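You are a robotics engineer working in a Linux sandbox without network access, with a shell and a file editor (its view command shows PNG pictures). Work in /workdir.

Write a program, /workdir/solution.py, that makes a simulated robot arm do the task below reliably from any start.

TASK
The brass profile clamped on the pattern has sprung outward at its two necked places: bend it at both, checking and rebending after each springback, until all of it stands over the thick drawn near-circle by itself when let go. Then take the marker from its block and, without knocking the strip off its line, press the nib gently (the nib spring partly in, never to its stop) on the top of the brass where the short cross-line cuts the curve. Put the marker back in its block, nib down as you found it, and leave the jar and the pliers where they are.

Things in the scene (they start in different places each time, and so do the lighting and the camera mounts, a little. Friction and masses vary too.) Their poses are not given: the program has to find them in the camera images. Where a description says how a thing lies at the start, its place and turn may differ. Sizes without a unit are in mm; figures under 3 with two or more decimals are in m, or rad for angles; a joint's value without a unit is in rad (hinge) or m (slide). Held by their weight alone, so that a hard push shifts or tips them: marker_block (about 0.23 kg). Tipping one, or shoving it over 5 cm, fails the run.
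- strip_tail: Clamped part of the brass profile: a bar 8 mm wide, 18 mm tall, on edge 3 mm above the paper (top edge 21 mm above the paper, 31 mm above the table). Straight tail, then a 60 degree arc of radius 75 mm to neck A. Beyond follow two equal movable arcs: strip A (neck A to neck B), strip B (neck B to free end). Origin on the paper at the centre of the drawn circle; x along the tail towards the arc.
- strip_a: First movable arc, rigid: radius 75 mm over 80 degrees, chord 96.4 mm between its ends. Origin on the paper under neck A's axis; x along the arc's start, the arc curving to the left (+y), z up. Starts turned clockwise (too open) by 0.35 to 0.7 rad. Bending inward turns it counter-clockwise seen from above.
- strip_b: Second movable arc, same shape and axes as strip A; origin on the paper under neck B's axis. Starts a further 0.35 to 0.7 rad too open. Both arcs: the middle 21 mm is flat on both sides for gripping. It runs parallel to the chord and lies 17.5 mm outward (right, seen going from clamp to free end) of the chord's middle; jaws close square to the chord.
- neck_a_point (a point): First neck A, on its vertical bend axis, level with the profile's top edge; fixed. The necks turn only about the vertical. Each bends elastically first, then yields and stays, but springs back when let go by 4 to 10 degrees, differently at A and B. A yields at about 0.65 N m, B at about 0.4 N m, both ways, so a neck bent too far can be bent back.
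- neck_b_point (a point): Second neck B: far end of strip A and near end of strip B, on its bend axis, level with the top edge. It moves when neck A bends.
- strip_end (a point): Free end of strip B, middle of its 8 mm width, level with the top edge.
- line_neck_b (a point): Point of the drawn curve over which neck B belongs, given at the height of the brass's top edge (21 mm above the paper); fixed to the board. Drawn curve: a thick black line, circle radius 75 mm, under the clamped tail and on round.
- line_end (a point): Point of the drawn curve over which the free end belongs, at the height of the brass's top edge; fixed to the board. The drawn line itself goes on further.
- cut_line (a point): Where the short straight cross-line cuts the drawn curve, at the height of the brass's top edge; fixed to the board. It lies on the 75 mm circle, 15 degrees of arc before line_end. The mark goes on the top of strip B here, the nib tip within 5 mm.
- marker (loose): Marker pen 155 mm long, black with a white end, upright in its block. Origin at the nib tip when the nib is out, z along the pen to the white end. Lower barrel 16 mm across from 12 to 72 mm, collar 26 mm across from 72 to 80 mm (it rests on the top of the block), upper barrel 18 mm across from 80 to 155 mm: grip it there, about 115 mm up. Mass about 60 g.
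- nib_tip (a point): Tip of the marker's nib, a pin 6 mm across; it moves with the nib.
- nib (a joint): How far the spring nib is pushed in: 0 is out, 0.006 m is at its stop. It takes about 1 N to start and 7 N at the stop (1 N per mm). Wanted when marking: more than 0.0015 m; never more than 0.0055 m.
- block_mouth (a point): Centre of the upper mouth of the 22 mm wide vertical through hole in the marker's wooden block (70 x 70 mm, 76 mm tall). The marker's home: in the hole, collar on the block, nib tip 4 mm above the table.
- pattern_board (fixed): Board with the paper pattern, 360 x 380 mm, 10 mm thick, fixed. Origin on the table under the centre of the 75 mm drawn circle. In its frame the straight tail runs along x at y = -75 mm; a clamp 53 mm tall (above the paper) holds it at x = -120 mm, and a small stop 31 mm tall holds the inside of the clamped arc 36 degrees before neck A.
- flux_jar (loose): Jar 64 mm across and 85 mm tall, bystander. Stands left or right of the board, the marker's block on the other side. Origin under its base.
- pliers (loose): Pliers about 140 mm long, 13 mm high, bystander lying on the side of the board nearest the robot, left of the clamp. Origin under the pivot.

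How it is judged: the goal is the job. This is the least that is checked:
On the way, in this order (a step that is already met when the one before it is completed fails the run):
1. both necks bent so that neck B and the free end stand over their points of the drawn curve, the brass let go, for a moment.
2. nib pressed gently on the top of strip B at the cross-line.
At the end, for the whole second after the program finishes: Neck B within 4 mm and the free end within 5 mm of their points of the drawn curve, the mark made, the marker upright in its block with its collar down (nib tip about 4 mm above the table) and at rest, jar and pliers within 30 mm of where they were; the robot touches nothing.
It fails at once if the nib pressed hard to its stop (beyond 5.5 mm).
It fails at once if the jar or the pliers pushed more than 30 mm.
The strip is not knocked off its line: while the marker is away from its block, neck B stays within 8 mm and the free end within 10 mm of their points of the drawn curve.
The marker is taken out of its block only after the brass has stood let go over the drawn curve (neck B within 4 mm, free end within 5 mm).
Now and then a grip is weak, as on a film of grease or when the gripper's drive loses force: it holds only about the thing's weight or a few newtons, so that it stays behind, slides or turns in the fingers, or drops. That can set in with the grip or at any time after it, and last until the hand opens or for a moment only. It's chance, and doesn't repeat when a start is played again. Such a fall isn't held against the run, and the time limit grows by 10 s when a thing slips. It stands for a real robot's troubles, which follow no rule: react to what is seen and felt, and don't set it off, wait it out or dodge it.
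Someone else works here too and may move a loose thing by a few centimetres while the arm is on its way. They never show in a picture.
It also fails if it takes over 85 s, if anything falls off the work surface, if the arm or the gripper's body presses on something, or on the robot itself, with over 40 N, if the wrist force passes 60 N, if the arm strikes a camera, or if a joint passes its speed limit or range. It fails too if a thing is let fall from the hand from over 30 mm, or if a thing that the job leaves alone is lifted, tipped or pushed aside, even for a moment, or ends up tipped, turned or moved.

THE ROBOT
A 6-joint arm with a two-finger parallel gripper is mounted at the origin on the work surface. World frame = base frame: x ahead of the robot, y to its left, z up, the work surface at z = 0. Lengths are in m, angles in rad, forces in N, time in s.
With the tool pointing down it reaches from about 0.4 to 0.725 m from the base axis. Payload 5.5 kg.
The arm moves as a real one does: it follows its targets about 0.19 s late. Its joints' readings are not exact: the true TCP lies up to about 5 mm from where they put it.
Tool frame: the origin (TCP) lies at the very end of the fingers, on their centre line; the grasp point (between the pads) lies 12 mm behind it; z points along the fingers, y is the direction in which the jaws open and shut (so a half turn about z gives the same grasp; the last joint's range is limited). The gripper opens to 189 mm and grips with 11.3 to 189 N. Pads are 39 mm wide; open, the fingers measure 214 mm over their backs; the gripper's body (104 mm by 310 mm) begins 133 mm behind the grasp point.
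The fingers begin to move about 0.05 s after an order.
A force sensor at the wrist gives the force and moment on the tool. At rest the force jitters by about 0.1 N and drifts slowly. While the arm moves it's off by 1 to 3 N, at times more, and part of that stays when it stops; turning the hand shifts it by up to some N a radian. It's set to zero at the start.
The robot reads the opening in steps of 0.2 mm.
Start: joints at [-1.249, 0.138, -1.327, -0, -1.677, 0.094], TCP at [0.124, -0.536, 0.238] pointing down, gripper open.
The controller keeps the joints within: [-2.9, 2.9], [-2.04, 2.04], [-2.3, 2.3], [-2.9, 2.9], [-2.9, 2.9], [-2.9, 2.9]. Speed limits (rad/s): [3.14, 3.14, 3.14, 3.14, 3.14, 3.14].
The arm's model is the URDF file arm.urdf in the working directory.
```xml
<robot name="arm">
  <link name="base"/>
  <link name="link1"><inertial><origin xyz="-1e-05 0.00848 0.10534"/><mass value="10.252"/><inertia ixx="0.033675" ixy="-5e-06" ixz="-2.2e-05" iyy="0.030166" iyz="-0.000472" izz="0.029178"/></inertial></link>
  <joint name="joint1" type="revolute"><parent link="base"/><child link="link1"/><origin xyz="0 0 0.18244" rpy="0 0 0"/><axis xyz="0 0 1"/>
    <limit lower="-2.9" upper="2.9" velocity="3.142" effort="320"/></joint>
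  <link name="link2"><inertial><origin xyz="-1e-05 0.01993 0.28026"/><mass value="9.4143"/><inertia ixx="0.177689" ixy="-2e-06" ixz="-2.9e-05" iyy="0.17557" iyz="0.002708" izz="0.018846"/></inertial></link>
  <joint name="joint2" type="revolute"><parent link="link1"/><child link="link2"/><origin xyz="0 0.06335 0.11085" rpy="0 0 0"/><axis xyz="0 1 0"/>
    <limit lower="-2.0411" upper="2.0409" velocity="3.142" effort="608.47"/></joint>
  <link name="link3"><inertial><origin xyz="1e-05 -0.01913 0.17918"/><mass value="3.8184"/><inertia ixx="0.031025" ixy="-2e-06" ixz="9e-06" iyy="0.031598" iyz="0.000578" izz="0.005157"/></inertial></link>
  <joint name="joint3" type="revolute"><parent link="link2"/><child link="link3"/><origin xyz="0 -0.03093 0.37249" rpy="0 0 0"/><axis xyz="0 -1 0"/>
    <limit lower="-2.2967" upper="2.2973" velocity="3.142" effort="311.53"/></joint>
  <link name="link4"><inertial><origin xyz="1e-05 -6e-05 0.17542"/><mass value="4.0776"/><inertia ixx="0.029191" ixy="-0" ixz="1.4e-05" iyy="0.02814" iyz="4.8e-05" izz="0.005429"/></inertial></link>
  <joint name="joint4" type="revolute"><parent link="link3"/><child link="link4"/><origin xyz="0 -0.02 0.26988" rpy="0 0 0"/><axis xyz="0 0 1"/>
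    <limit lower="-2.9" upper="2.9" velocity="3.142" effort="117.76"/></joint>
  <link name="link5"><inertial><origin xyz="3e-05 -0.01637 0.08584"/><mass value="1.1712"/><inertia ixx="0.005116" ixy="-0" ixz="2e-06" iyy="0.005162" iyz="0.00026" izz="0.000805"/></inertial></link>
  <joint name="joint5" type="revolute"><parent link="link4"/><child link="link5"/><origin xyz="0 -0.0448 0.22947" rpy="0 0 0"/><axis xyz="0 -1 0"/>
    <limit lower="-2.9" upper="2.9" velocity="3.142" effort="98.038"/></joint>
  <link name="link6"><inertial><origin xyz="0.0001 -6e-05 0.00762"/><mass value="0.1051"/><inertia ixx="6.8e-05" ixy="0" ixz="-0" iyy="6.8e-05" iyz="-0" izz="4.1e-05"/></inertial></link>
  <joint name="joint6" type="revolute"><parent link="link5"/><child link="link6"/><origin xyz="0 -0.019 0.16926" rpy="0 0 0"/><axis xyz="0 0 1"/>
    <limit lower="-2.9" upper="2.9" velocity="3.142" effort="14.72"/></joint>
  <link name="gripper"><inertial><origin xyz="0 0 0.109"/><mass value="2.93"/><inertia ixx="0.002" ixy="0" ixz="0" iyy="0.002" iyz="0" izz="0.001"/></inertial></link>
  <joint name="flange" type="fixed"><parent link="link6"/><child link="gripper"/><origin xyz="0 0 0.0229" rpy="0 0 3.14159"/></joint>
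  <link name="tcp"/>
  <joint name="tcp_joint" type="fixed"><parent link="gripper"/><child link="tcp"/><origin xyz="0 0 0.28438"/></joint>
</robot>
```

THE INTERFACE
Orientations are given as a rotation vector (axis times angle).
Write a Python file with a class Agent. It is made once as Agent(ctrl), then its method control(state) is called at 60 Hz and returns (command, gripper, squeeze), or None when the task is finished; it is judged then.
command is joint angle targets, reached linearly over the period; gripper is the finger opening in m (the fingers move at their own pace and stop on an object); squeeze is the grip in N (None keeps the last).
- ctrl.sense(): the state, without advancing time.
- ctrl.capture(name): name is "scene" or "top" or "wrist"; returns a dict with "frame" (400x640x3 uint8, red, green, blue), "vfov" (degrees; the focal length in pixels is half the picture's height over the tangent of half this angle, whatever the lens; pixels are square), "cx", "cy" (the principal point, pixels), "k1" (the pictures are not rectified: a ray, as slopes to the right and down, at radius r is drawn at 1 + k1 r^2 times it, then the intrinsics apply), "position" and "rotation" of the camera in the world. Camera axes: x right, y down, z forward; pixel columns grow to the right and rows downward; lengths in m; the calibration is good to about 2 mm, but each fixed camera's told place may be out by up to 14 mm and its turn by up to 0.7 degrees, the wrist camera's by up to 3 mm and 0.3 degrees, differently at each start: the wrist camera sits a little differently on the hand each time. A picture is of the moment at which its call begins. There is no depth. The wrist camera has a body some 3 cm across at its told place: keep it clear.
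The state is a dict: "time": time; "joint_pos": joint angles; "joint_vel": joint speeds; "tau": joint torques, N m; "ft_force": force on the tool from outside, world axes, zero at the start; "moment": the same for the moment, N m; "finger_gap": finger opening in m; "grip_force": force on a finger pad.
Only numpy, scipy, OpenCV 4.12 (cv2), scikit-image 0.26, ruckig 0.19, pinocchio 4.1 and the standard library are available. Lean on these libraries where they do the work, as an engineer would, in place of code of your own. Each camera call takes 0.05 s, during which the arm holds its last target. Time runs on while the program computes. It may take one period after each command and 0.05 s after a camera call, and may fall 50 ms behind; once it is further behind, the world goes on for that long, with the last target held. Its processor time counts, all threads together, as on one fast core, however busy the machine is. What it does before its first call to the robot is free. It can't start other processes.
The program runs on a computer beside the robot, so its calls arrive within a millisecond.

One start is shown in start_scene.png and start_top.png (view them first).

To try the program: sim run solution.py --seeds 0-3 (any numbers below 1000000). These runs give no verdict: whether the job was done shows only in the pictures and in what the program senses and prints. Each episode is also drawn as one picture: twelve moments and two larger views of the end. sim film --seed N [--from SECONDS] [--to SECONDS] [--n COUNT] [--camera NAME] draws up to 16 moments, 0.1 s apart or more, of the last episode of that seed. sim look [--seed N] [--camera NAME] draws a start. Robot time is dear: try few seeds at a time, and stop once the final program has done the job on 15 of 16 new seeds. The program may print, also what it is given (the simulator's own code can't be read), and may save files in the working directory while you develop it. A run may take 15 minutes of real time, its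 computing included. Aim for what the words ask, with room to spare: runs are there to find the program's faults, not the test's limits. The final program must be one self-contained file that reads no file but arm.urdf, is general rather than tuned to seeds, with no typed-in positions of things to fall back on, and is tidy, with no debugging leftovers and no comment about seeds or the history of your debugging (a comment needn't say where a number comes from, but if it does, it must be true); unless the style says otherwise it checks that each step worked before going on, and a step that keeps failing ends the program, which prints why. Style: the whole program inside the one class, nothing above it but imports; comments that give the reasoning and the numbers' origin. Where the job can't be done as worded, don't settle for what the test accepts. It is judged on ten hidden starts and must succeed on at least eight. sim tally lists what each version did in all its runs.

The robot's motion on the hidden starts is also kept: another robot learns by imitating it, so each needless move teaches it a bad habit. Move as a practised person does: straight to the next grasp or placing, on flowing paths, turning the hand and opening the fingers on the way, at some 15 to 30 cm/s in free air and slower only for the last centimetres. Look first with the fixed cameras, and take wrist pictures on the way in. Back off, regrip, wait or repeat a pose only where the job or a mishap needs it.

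View /workdir/start_scene.png

View /workdir/start_top.png

```bash
cd /workdir; ls -la; sim --help; cat arm.urdf | head -50; nproc; python -V
```

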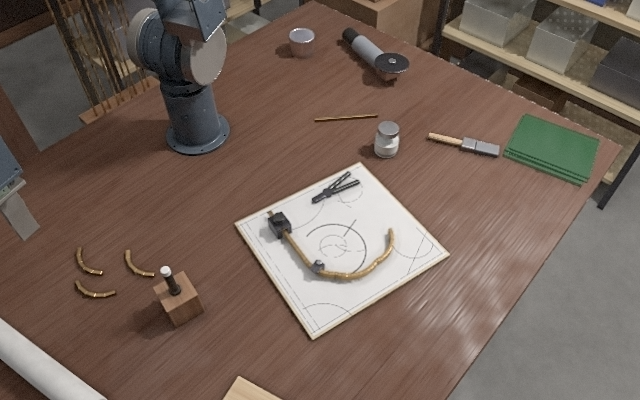

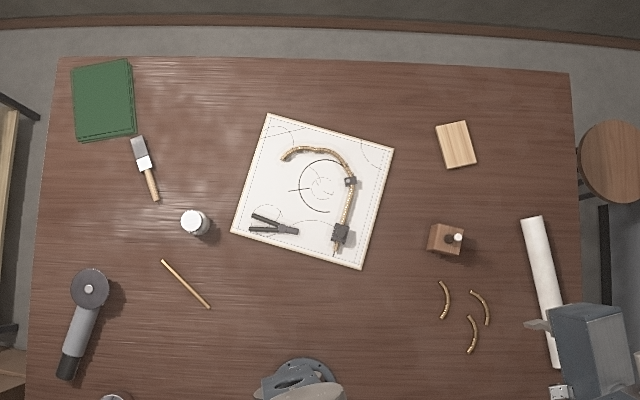

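```text
total 728
drwxr-xr-x  3 agent agent   4096 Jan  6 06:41 .
drwxr-xr-x 23 root  root    4096 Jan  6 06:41 ..
-rw-r--r--  1 agent agent   3053 Jan  1  1970 arm.urdf
drwxr-xr-x  2 agent agent   4096 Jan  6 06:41 pics
-rw-r--r--  1 agent agent 382674 Jan  1  1970 start_scene.png
-rw-r--r--  1 agent agent 342539 Jan  1  1970 start_top.png
usage: sim [-h] {run,look,film,tally} ...

positional arguments:
  {run,look,film,tally}

options:
  -h, --help            show this help message and exit
<robot name="arm">
  <link name="base"/>
  <link name="link1"><inertial><origin xyz="-1e-05 0.00848 0.10534"/><mass value="10.252"/><inertia ixx="0.033675" ixy="-5e-06" ixz="-2.2e-05" iyy="0.030166" iyz="-0.000472" izz="0.029178"/></inertial></link>
  <joint name="joint1" type="revolute"><parent link="base"/><child link="link1"/><origin xyz="0 0 0.18244" rpy="0 0 0"/><axis xyz="0 0 1"/>
    <limit lower="-2.9" upper="2.9" velocity="3.142" effort="320"/></joint>
  <link name="link2"><inertial><origin xyz="-1e-05 0.01993 0.28026"/><mass value="9.4143"/><inertia ixx="0.177689" ixy="-2e-06" ixz="-2.9e-05" iyy="0.17557" iyz="0.002708" izz="0.018846"/></inertial></link>
  <joint name="joint2" type="revolute"><parent link="link1"/><child link="link2"/><origin xyz="0 0.06335 0.11085" rpy="0 0 0"/><axis xyz="0 1 0"/>
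    <limit lower="-2.0411" upper="2.0409" velocity="3.142" effort="608.47"/></joint>
  <link name="link3"><inertial><origin xyz="1e-05 -0.01913 0.17918"/><mass value="3.8184"/><inertia ixx="0.031025" ixy="-2e-06" ixz="9e-06" iyy="0.031598" iyz="0.000578" izz="0.005157"/></inertial></link>
  <joint name="joint3" type="revolute"><parent link="link2"/><child link="link3"/><origin xyz="0 -0.03093 0.37249" rpy="0 0 0"/><axis xyz="0 -1 0"/>
    <limit lower="-2.2967" upper="2.2973" velocity="3.142" effort="311.53"/></joint>
  <link name="link4"><inertial><origin xyz="1e-05 -6e-05 0.17542"/><mass value="4.0776"/><inertia ixx="0.029191" ixy="-0" ixz="1.4e-05" iyy="0.02814" iyz="4.8e-05" izz="0.005429"/></inertial></link>
  <joint name="joint4" type="revolute"><parent link="link3"/><child link="link4"/><origin xyz="0 -0.02 0.26988" rpy="0 0 0"/><axis xyz="0 0 1"/>
    <limit lower="-2.9" upper="2.9" velocity="3.142" effort="117.76"/></joint>
  <link name="link5"><inertial><origin xyz="3e-05 -0.01637 0.08584"/><mass value="1.1712"/><inertia ixx="0.005116" ixy="-0" ixz="2e-06" iyy="0.005162" iyz="0.00026" izz="0.000805"/></inertial></link>
  <joint name="joint5" type="revolute"><parent link="link4"/><child link="link5"/><origin xyz="0 -0.0448 0.22947" rpy="0 0 0"/><axis xyz="0 -1 0"/>
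    <limit lower="-2.9" upper="2.9" velocity="3.142" effort="98.038"/></joint>
  <link name="link6"><inertial><origin xyz="0.0001 -6e-05 0.00762"/><mass value="0.1051"/><inertia ixx="6.8e-05" ixy="0" ixz="-0" iyy="6.8e-05" iyz="-0" izz="4.1e-05"/></inertial></link>
  <joint name="joint6" type="revolute"><parent link="link5"/><child link="link6"/><origin xyz="0 -0.019 0.16926" rpy="0 0 0"/><axis xyz="0 0 1"/>
    <limit lower="-2.9" upper="2.9" velocity="3.142" effort="14.72"/></joint>
  <link name="gripper"><inertial><origin xyz="0 0 0.109"/><mass value="2.93"/><inertia ixx="0.002" ixy="0" ixz="0" iyy="0.002" iyz="0" izz="0.001"/></inertial></link>
  <joint name="flange" type="fixed"><parent link="link6"/><child link="gripper"/><origin xyz="0 0 0.0229" rpy="0 0 3.14159"/></joint>
  <link name="tcp"/>
  <joint name="tcp_joint" type="fixed"><parent link="gripper"/><child link="tcp"/><origin xyz="0 0 0.28438"/></joint>
</robot>4
Python 3.13.15
```

```bash
cd /workdir; for c in run look film tally; do sim $c --help; done; ls pics; sim tally
```

```text
usage: sim run [-h] [--seeds SEEDS] [--film] program

positional arguments:
  program

options:
  -h, --help     show this help message and exit
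  --seeds SEEDS
  --film
usage: sim look [-h] [--seed SEED] [--camera CAMERA]

options:
  -h, --help       show this help message and exit
  --seed SEED
  --camera CAMERA
usage: sim film [-h] [--seed SEED] [--from START] [--to STOP] [--n N]
                [--camera CAMERA]

options:
  -h, --help       show this help message and exit
  --seed SEED
  --from START
  --to STOP
  --n N
  --camera CAMERA
usage: sim tally [-h] [program]

positional arguments:
  program

options:
  -h, --help  show this help message and exit
no runs yet
```

```bash
cd /workdir; mkdir -p dev; cat > dev/p0.py <<'E'
import numpy as np, pickle, time, os
class Agent:
    def __init__(s, ctrl):
        s.c=ctrl
        d={n:ctrl.capture(n) for n in ("scene","top","wrist")}
        st=ctrl.sense()
        d['st']=st
        for n in ("scene","top","wrist"):
            print(n,{k:v for k,v in d[n].items() if k!='frame'})
        print(st)
        k=len([f for f in os.listdir('/workdir/dev') if f.startswith('s0_')])
        pickle.dump(d,open('/workdir/dev/s0_%d_%d.pkl'%(k,os.getpid()),'wb'))
    def control(s,st): return None
E
time sim run dev/p0.py --seeds 0; ls dev pics; for s in 1 2; do sim look --seed $s; done; sim look --seed 0 --camera wrist
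```

```text
seed 0: ran (1.45 s)
  peaks (forces smoothed over 0.04 s; joint_speed as a share of its limit): {'wrist_N': 0.06, 'joint_speed': 0.0}
  printed:
    scene {'vfov': 44.88856650212836, 'cx': 323.0455280553896, 'cy': 199.19360276206402, 'k1': -0.08446255855255903, 'position': array([ 0.9821256 , -0.52545546,  0.98869552]), 'rotation': array([-2.32549479, -0.91054921,  0.31475807])}
    top {'vfov': 48.62645664436607, 'cx': 314.28059248525705, 'cy': 202.3346271256656, 'k1': -0.10962977468047697, 'position': array([ 0.36140624, -0.0050096 ,  1.20790287]), 'rotation': array([-2.14010506,  2.16795902, -0.14470961])}
    wrist {'vfov': 70.39824579927755, 'cx': 316.1073868203748, 'cy': 197.0804218648811, 'k1': -0.05188714250686837, 'position': array([ 0.13463441, -0.6193352 ,  0.48320145]), 'rotation': array([ 0.3519095 , -3.07418818, -0.3598293 ])}
    {'time': 0.15, 'joint_pos': array([-1.24940889e+00,  1.37989130e-01, -1.32779430e+00,  1.21839135e-04,
           -1.67671138e+00,  9.36242542e-02]), 'joint_vel': array([ 0.0004431 , -0.00097079, -0.00185832,  0.00038564,  0.00100095,
           -0.00014163]), 'tau': array([ 4.04128777e-02, -5.39491999e+01,  5.06029621e+01, -2.59142496e+00,
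            6.07968618e-02, -1.54357582e-02]), 'ft_force': array([-0.01128555,  0.07257762, -0.01409447]), 'moment': array([ 0.01227649, -0.00533935, -0.00369312]), 'grip_force': 0.0, 'finger_gap': 0.18856799999999999}
1 run
dev:
p0.py
s0_0_938.pkl

pics:
picture: /workdir/pics/look_1.png
picture: /workdir/pics/look_2.png
picture: /workdir/pics/look_3.png

real	0m5.509s
user	0m0.025s
sys	0m0.013s
```

View /workdir/pics/look_1.png

View /workdir/pics/look_2.png

View /workdir/pics/look_3.png

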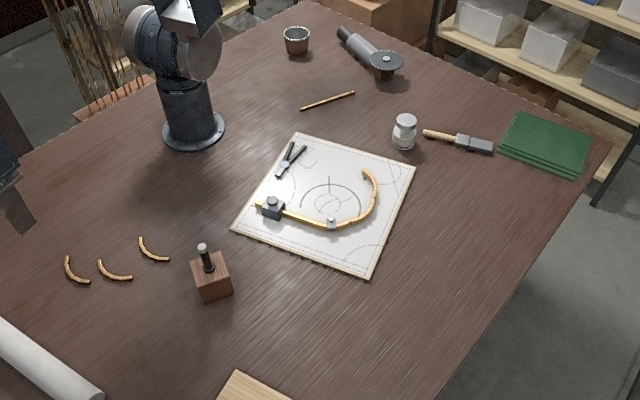

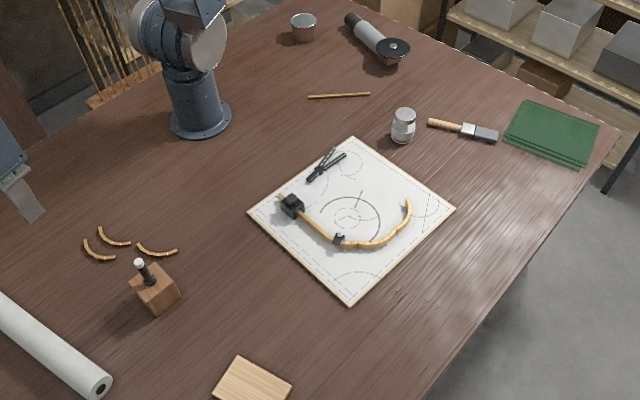

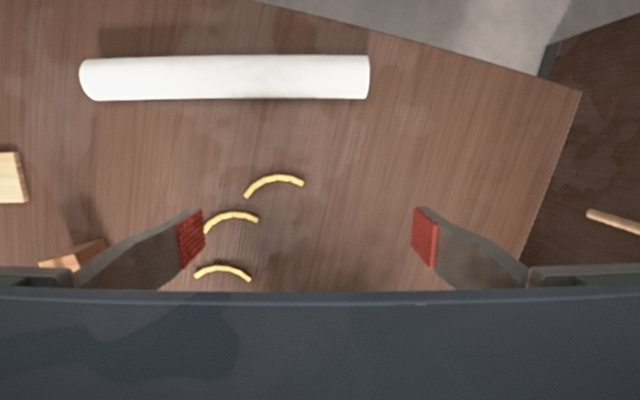

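```bash
cd /workdir; cat > dev/k.py <<'E'
import numpy as np, pickle, glob, pinocchio as pin, cv2
from scipy.spatial.transform import Rotation as Rot
np.set_printoptions(precision=4,suppress=True)
m=pin.buildModelFromUrdf('arm.urdf'); d=m.createData(); f=m.getFrameId('tcp')
D=pickle.load(open(glob.glob('dev/s0_0*')[0],'rb'))
pin.framesForwardKinematics(m,d,D['st']['joint_pos']); T=d.oMf[f].homogeneous; print(T)
C=np.eye(4); C[:3,:3]=Rot.from_rotvec(D['wrist']['rotation']).as_matrix(); C[:3,3]=D['wrist']['position']
print(np.linalg.inv(T)@C)
for n in ('top','scene'):
    print(Rot.from_rotvec(D[n]['rotation']).as_matrix())
cv2.imwrite('pics/a.png',np.hstack([cv2.resize(D['top']['frame'][100:290,220:500,::-1],None,fx=4,fy=4,interpolation=cv2.INTER_CUBIC)]))
cv2.imwrite('pics/b.png',np.hstack([cv2.resize(D['scene']['frame'][150:350,140:460,::-1],None,fx=4,fy=4,interpolation=cv2.INTER_CUBIC)]))
E
python dev/k.py; for s in 3 4 5 6 7 8 9 10 11; do sim look --seed $s --camera top; done; python -c "
import cv2,numpy as np
I=[cv2.imread(f'pics/look_{i}.png') for i in range(4,13)]
cv2.imwrite('pics/c.png',np.vstack([np.hstack(I[i:i+3]) for i in (0,3,6)]))"
```

View /workdir/pics/a.png

View /workdir/pics/b.png

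View /workdir/pics/c.png

```text
[[ 0.2258 -0.9742 -0.0002  0.1242]
 [-0.9742 -0.2258  0.0009 -0.5356]
 [-0.0009 -0.     -1.      0.238 ]
 [ 0.      0.      0.      1.    ]]
[[ 0.0002 -0.9732 -0.2301  0.0837]
 [ 1.      0.0002  0.0001  0.0088]
 [-0.0001 -0.2301  0.9732 -0.2452]
 [ 0.      0.      0.      1.    ]]
[[-0.013  -0.9912  0.1316]
 [-0.9999  0.0127 -0.003 ]
 [ 0.0013 -0.1317 -0.9913]]
[[ 0.7347  0.5322 -0.4207]
 [ 0.6784 -0.5743  0.4582]
 [ 0.0022 -0.6221 -0.783 ]]
picture: /workdir/pics/look_4.png
picture: /workdir/pics/look_5.png
picture: /workdir/pics/look_6.png
picture: /workdir/pics/look_7.png
picture: /workdir/pics/look_8.png
picture: /workdir/pics/look_9.png
picture: /workdir/pics/look_10.png
picture: /workdir/pics/look_11.png
picture: /workdir/pics/look_12.png
```

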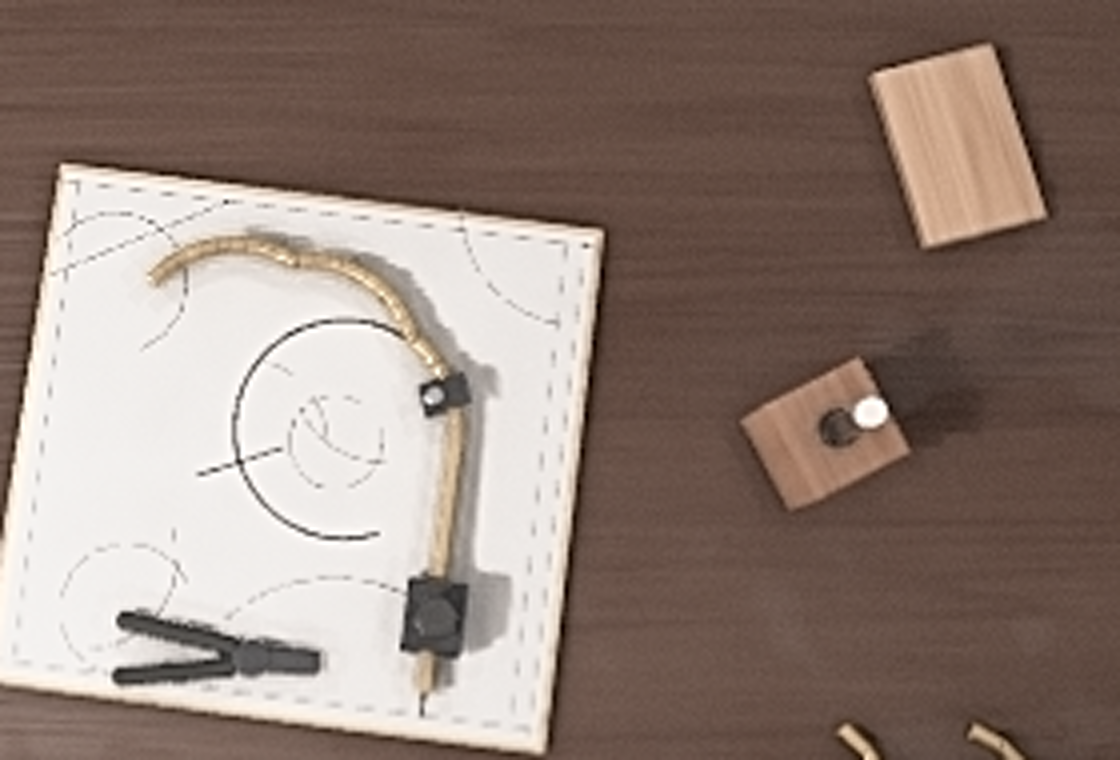

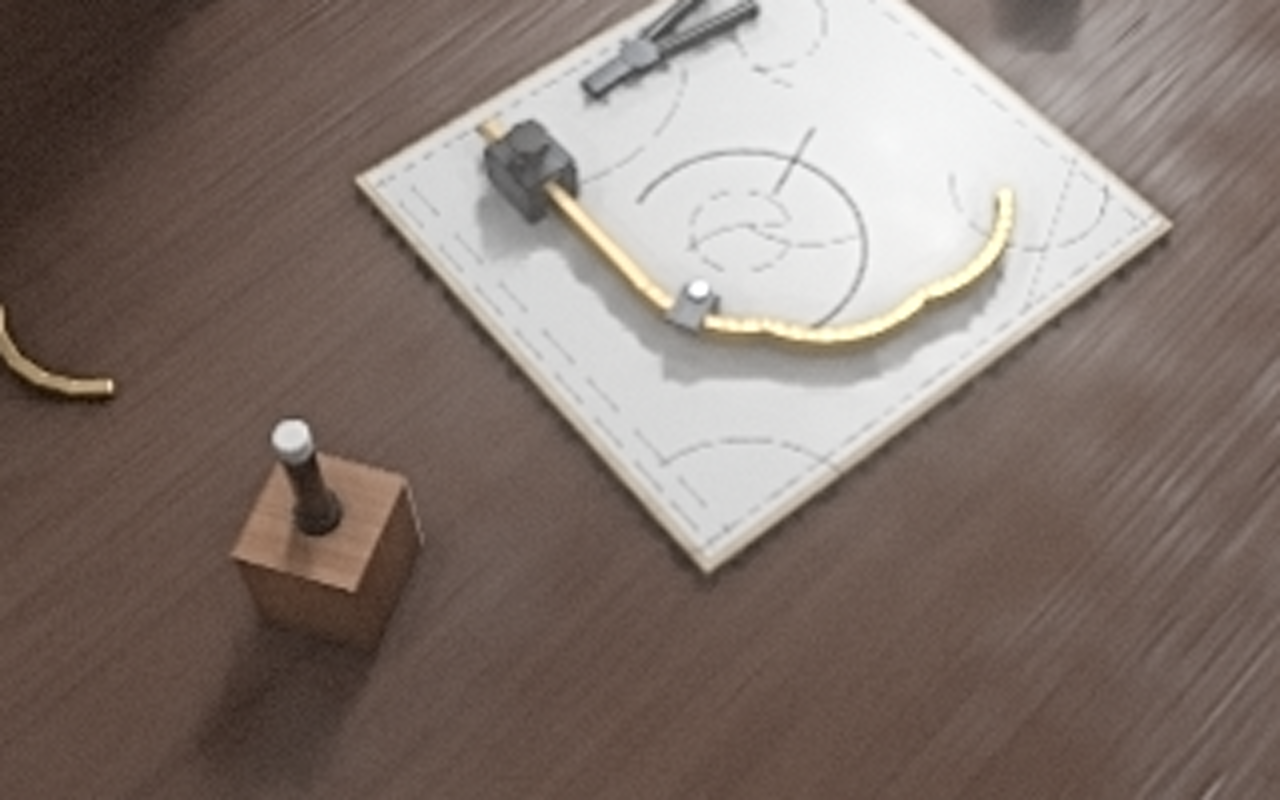

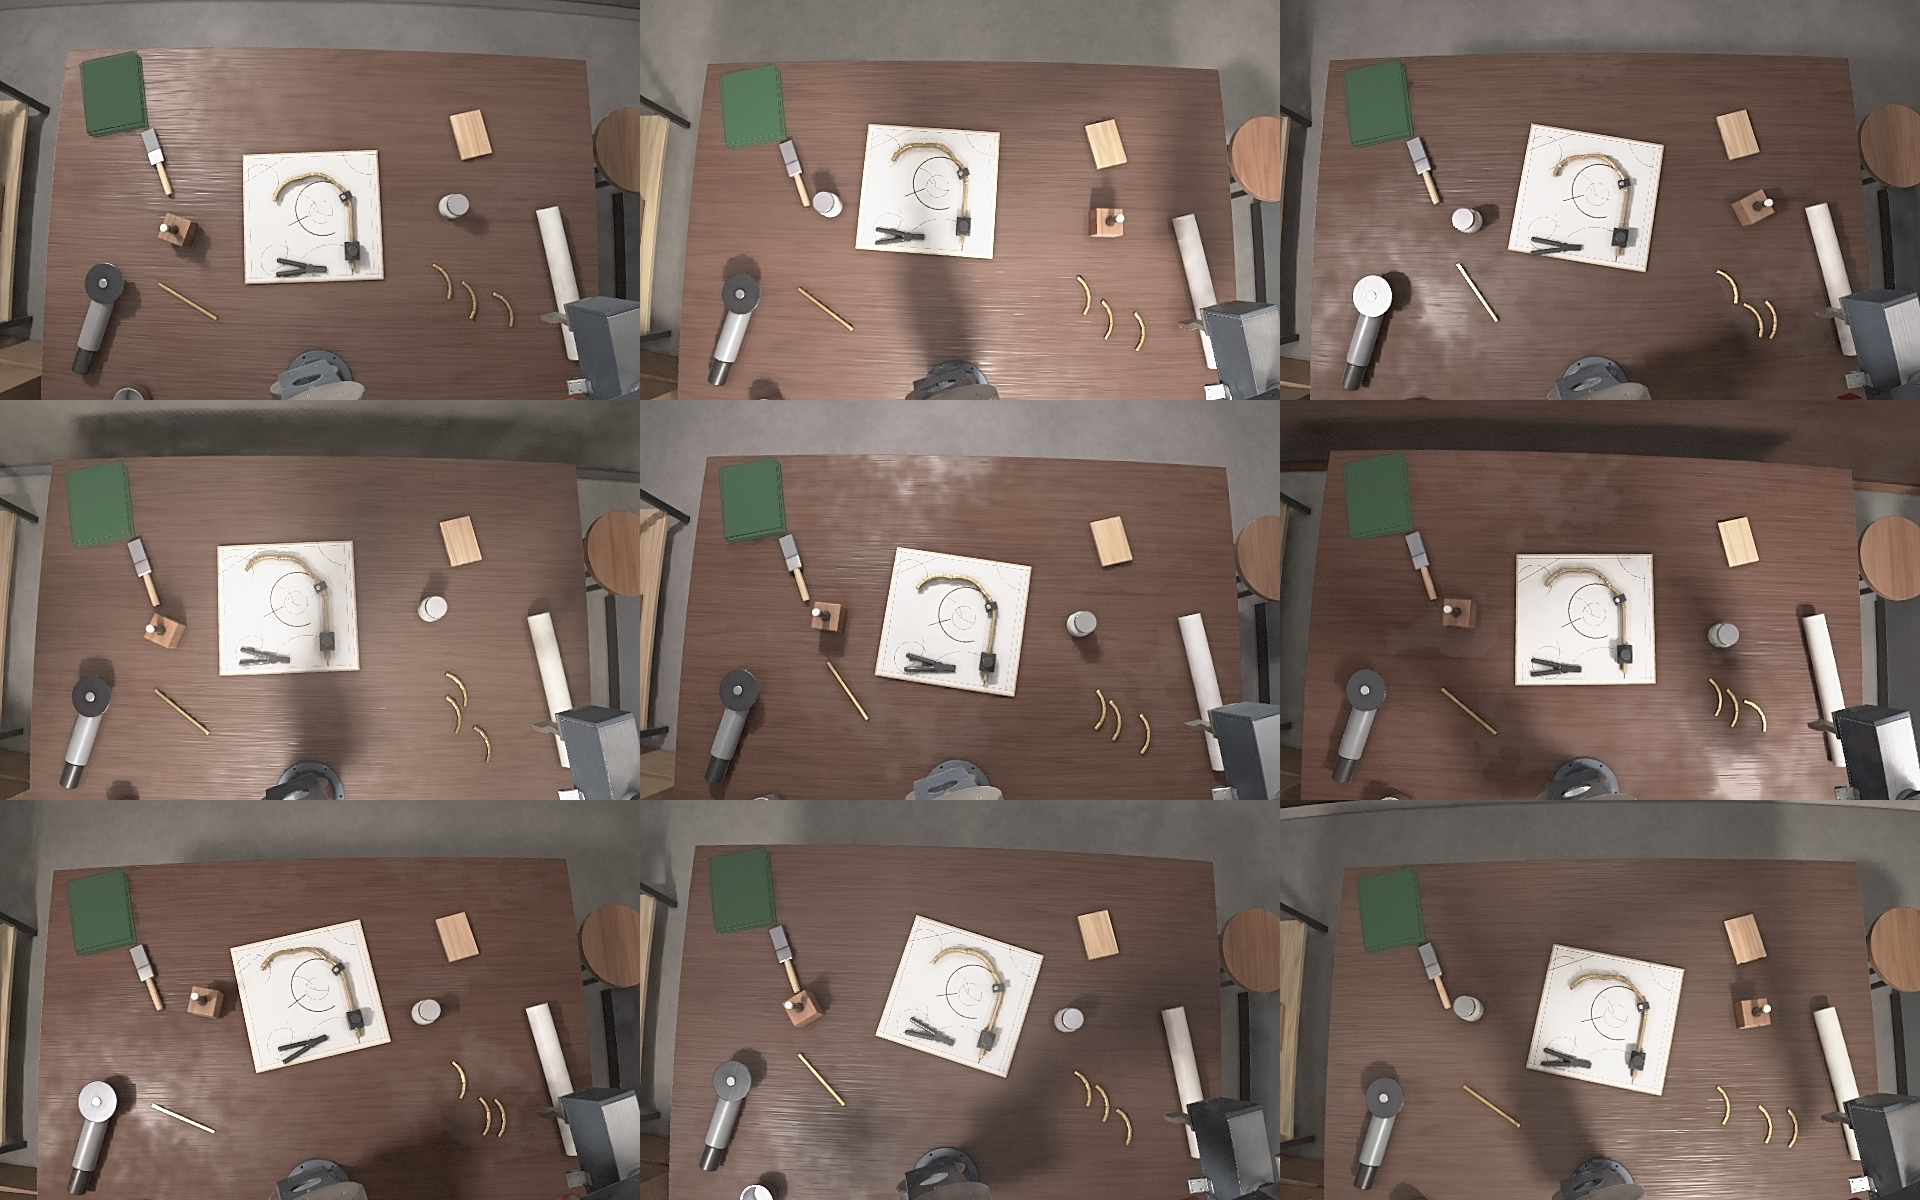

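```bash
cd /workdir; cat > dev/v.py <<'E'
import numpy as np, pickle, glob, cv2
from scipy.spatial.transform import Rotation as Rot
np.set_printoptions(precision=4,suppress=True,linewidth=150)
def cam(d):
    return dict(d,R=Rot.from_rotvec(d['rotation']).as_matrix(),p=np.array(d['position']),f=200/np.tan(np.radians(d['vfov'])/2))
def proj(c,P):
    X=(P-c['p'])@c['R']; u=X[...,:2]/X[...,2:]
    return u*(1+c['k1']*(u*u).sum(-1,keepdims=True))*c['f']+[c['cx'],c['cy']]
def ortho(c,z,x0,x1,y0,y1,res,pose=(0,0,0)):
    X,Y=np.meshgrid(np.arange(x0,x1,res),np.arange(y0,y1,res),indexing='ij')
    cs,sn=np.cos(pose[2]),np.sin(pose[2])
    uv=proj(c,np.stack([pose[0]+cs*X-sn*Y,pose[1]+sn*X+cs*Y,0*X+z],-1)).astype(np.float32)
    return cv2.remap(c['frame'],uv[...,0],uv[...,1],cv2.INTER_CUBIC)
E
cat > dev/t1.py <<'E'
from v import *
D=pickle.load(open(glob.glob('dev/s0_0*')[0],'rb'))
out=[]
for n in ('top','scene'):
    c=cam(D[n]); res=.002
    o=ortho(c,.01,.2,.9,-.35,.35,res)
    g=o.min(2); t,m=cv2.threshold(g,0,255,cv2.THRESH_OTSU)
    m=cv2.morphologyEx(m,cv2.MORPH_OPEN,np.ones((5,5)))
    cn=max(cv2.findContours(m,cv2.RETR_EXTERNAL,cv2.CHAIN_APPROX_NONE)[0],key=cv2.contourArea)
    (a,b),(w,h),an=cv2.minAreaRect(cn)
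    x,y=.2+b*res,-.35+a*res; yaw=(-np.radians(an)+np.pi/4)%(np.pi/2)-np.pi/4
    print(x,y,w*res,h*res,yaw)
    o=ortho(c,.01,-.2,.2,-.2,.2,.0005,(x,y,yaw))
    out.append(o[::-1,::-1,::-1])
cv2.imwrite('pics/a.png',np.hstack(out))
E
python dev/t1.py
```

View /workdir/pics/a.png

```text
0.49286212158203124 0.048071350097656285 0.3813355407714844 0.3607684631347656 -0.13824301106557513
0.46964349365234376 0.05856170654296877 0.38852261352539064 0.3686492309570313 -0.13432143145902775
```

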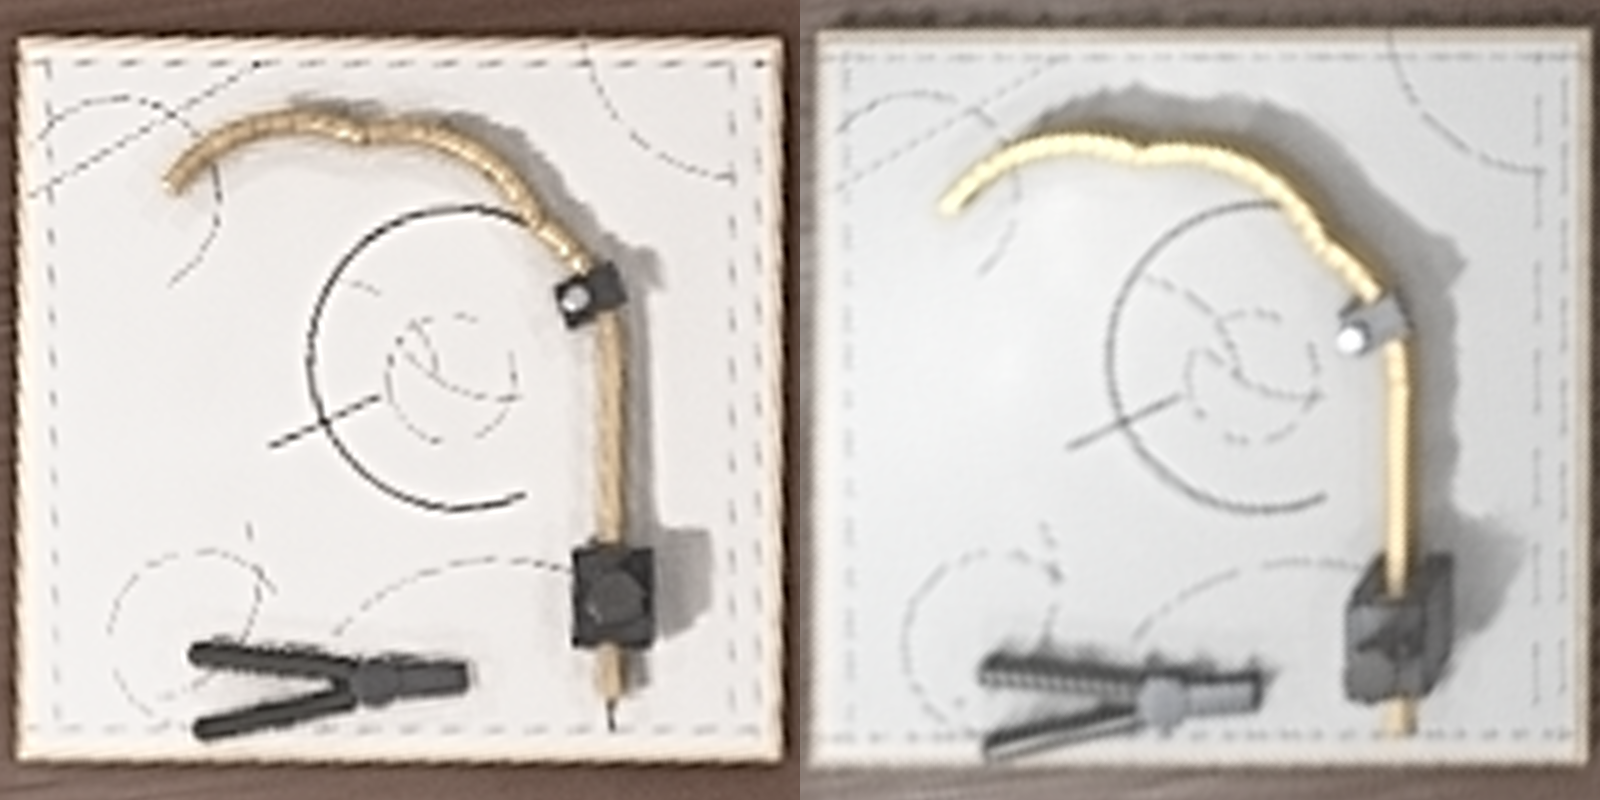

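```bash
cd /workdir; cat > dev/p1.py <<'E'
import numpy as np, pickle, os, cv2, pinocchio as pin, sys
from scipy.spatial.transform import Rotation as Rot
sys.path.insert(0,'/workdir/dev')
def cam(d):
    return dict(d,R=Rot.from_rotvec(d['rotation']).as_matrix(),p=np.array(d['position']),f=200/np.tan(np.radians(d['vfov'])/2))
def proj(c,P):
    X=(P-c['p'])@c['R']; u=X[...,:2]/X[...,2:]
    return u*(1+c['k1']*(u*u).sum(-1,keepdims=True))*c['f']+[c['cx'],c['cy']]
def ortho(c,z,x0,x1,y0,y1,res):
    X,Y=np.meshgrid(np.arange(x0,x1,res),np.arange(y0,y1,res),indexing='ij')
    uv=proj(c,np.stack([X,Y,0*X+z],-1)).astype(np.float32)
    return cv2.remap(c['frame'],uv[...,0],uv[...,1],cv2.INTER_LINEAR)
def rot(a): return np.array([[np.cos(a),-np.sin(a)],[np.sin(a),np.cos(a)]])
def u(a): return np.array([np.cos(a),np.sin(a)])
def arcs(a,b,s):
    A=.075*u(-np.pi/6); P=.075*np.stack([np.cos(s),np.sin(s)],-1); B=.075*u(np.radians(50))
    P=np.where((s>np.radians(50))[:,None],B+(P-B)@rot(b).T,P)
    return A+(P-A)@rot(a).T
class Agent:
    def __init__(s, ctrl):
        s.c=ctrl; s.m=pin.buildModelFromUrdf('arm.urdf'); s.d=s.m.createData(); s.f=s.m.getFrameId('tcp')
        s.pics=[]; s.log=[]; s.st=ctrl.sense(); s.q=s.st['joint_pos'].copy(); s.gap=.188
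        T=s.fk(s.q); s.x=np.r_[T[:3,3],np.arctan2(T[1,0],T[0,0])]
        s.g=s.run()
    def fk(s,q):
        pin.framesForwardKinematics(s.m,s.d,q); return s.d.oMf[s.f].homogeneous.copy()
    def ik(s,x):
        R=Rot.from_euler('xz',[np.pi,x[3]]).as_matrix()
        for _ in range(4):
            T=s.fk(s.q); e=np.r_[x[:3]-T[:3,3],pin.log3(R@T[:3,:3].T)]
            J=pin.computeFrameJacobian(s.m,s.d,s.q,s.f,pin.LOCAL_WORLD_ALIGNED)
            s.q=s.q+np.linalg.solve(J.T@J+1e-6*np.eye(6),J.T@e)
    def cap(s,n,tag):
        st=s.c.sense(); d=s.c.capture(n); s.pics.append(dict(d,name=n,tag=tag,st=st,T=s.fk(st['joint_pos']))); return cam(d)
    def go(s,x,T,caps=()):
        x0=s.x.copy(); t0=s.st['time']; caps=list(caps)
        while True:
            k=min(1,(s.st['time']+1/60-t0)/T); s.x=x0+(np.array(x)-x0)*k**3*(10-15*k+6*k*k); yield
            if caps and k>caps[0]: caps.pop(0); s.cap('wrist','mv')
            if k>=1: break
    def wait(s,T):
        t0=s.st['time']
        while s.st['time']<t0+T: yield
    def run(s):
        c=s.cap('top','0'); s.cap('scene','0'); s.cap('wrist','0')
        res=.003; o=ortho(c,.01,.2,.9,-.35,.35,res)
        t,m=cv2.threshold(o.min(2),0,255,cv2.THRESH_OTSU); m=cv2.morphologyEx(m,cv2.MORPH_OPEN,np.ones((5,5)))
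        cn=max(cv2.findContours(m,cv2.RETR_EXTERNAL,cv2.CHAIN_APPROX_NONE)[0],key=cv2.contourArea)
        (a,b),(w,h),an=cv2.minAreaRect(cn); yaw=(-np.radians(an)+np.pi/4)%(np.pi/2)-np.pi/4
        O=np.array([.2+b*res,-.35+a*res])+rot(yaw)@[.02,-.03]
        f=c['frame'].astype(np.float32); Y=cv2.GaussianBlur(f[...,1]-f[...,2],(0,0),1)
        S=np.radians(np.linspace(-25,125,30)); best=(-1e9,)
        for a in np.arange(-.8,-.25,.03):
            for b in np.arange(-.8,-.25,.03):
                uv=proj(c,np.c_[O+arcs(a,b,S)@rot(yaw).T,0*S+.028]).round().astype(int)
                best=max(best,(Y[uv[:,1],uv[:,0]].mean(),a,b))
        _,a,b=best
        res=.003;o=ortho(c,.159,.3,.8,-.6,.6,res).min(2).astype(np.float32)
        sc=cv2.blur(o,(3,3))-cv2.dilate(o,cv2.circle(np.zeros((15,15),np.uint8),(7,7),6,1,1))
        i,j=np.unravel_index(sc.argmax(),sc.shape); M=np.array([.3+i*res,-.6+j*res])
        print(O,yaw,best,M,sc.max())
        G=O+rot(yaw)@arcs(a,b,np.array([np.pi/2]))[0]; h=yaw+a+b
        s.info=dict(O=O,yaw=yaw,a=a,b=b,M=M)
        s.st=s.c.sense()
        s.gap=.06
        yield from s.go([*G,.21,h],3.5,(.55,.7,.85))
        yield from s.go([*G,.06,h],1.2,(.4,.7))
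        yield from s.wait(.6); s.cap('wrist','low60')
        s.gap=.03; yield from s.wait(.6); s.cap('wrist','low30')
        G=O+rot(yaw)@[0,.075]
        yield from s.go([*G,.05,yaw],1.5,(.5,)); s.gap=.04
        yield from s.wait(.6); s.cap('wrist','fin'); s.cap('scene','fin'); s.cap('top','fin')
        yield from s.go([*G,.22,yaw],1.2); s.gap=.07
        yield from s.go([*M,.22,yaw+.43],2,(.6,.8))
        yield from s.wait(.5); s.cap('wrist','mk')
        yield from s.go([*M,.175,yaw+.43],.7)
        yield from s.wait(.5); s.cap('wrist','mk2')
        k=len([f for f in os.listdir('/workdir/dev') if f.startswith('s1_')])
        pickle.dump(dict(pics=s.pics,log=s.log,info=s.info),open('/workdir/dev/s1_%.3f.pkl'%O[0],'wb'))
    def control(s,st):
        s.st=st
        try: next(s.g)
        except StopIteration: return None
        s.ik(s.x); s.log.append(dict(st,x=s.x.copy(),T=s.fk(st['joint_pos']),q=s.q.copy()))
        return s.q,s.gap,40
E
time sim run dev/p1.py --seeds 0-2; ls dev
```

```text
seed 0: ran (14.46 s, 0.06 s of it while the program computed)
  peaks (forces smoothed over 0.04 s; joint_speed as a share of its limit): {'wrist_N': 5.26, 'joint_speed': 0.52}
  printed:
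    [0.50850753 0.0155721 ] -0.13800602301807174 (np.float32(29.563566), np.float64(-0.6499999999999999), np.float64(-0.6499999999999999)) [ 0.495 -0.306] 122.0
seed 1: ran (14.58 s, 0.15 s of it while the program computed)
  peaks (forces smoothed over 0.04 s; joint_speed as a share of its limit): {'wrist_N': 5.69, 'joint_speed': 0.4}
  printed:
    [0.47881047 0.06181404] 0.32175060604625005 (np.float32(24.659918), np.float64(-0.46999999999999975), np.float64(-0.46999999999999975)) [ 0.435 -0.276] 94.22223
seed 2: ran (14.48 s)
  peaks (forces smoothed over 0.04 s; joint_speed as a share of its limit): {'wrist_N': 6.06, 'joint_speed': 0.48}
  printed:
    [0.58482972 0.01282803] -0.05818667012665235 (np.float32(30.223408), np.float64(-0.5599999999999998), np.float64(-0.6199999999999999)) [ 0.402 -0.426] 127.44444
seed 0 drawn, picture: /workdir/pics/film_4_0.png
seed 1 drawn, picture: /workdir/pics/film_4_1.png
seed 2 drawn, picture: /workdir/pics/film_4_2.png
3 run
k.py
p0.py
p1.py
s0_0_938.pkl
s1_0.479.pkl
s1_0.509.pkl
s1_0.585.pkl
t1.py
v.py

real	0m39.130s
user	0m0.056s
sys	0m0.001s
```

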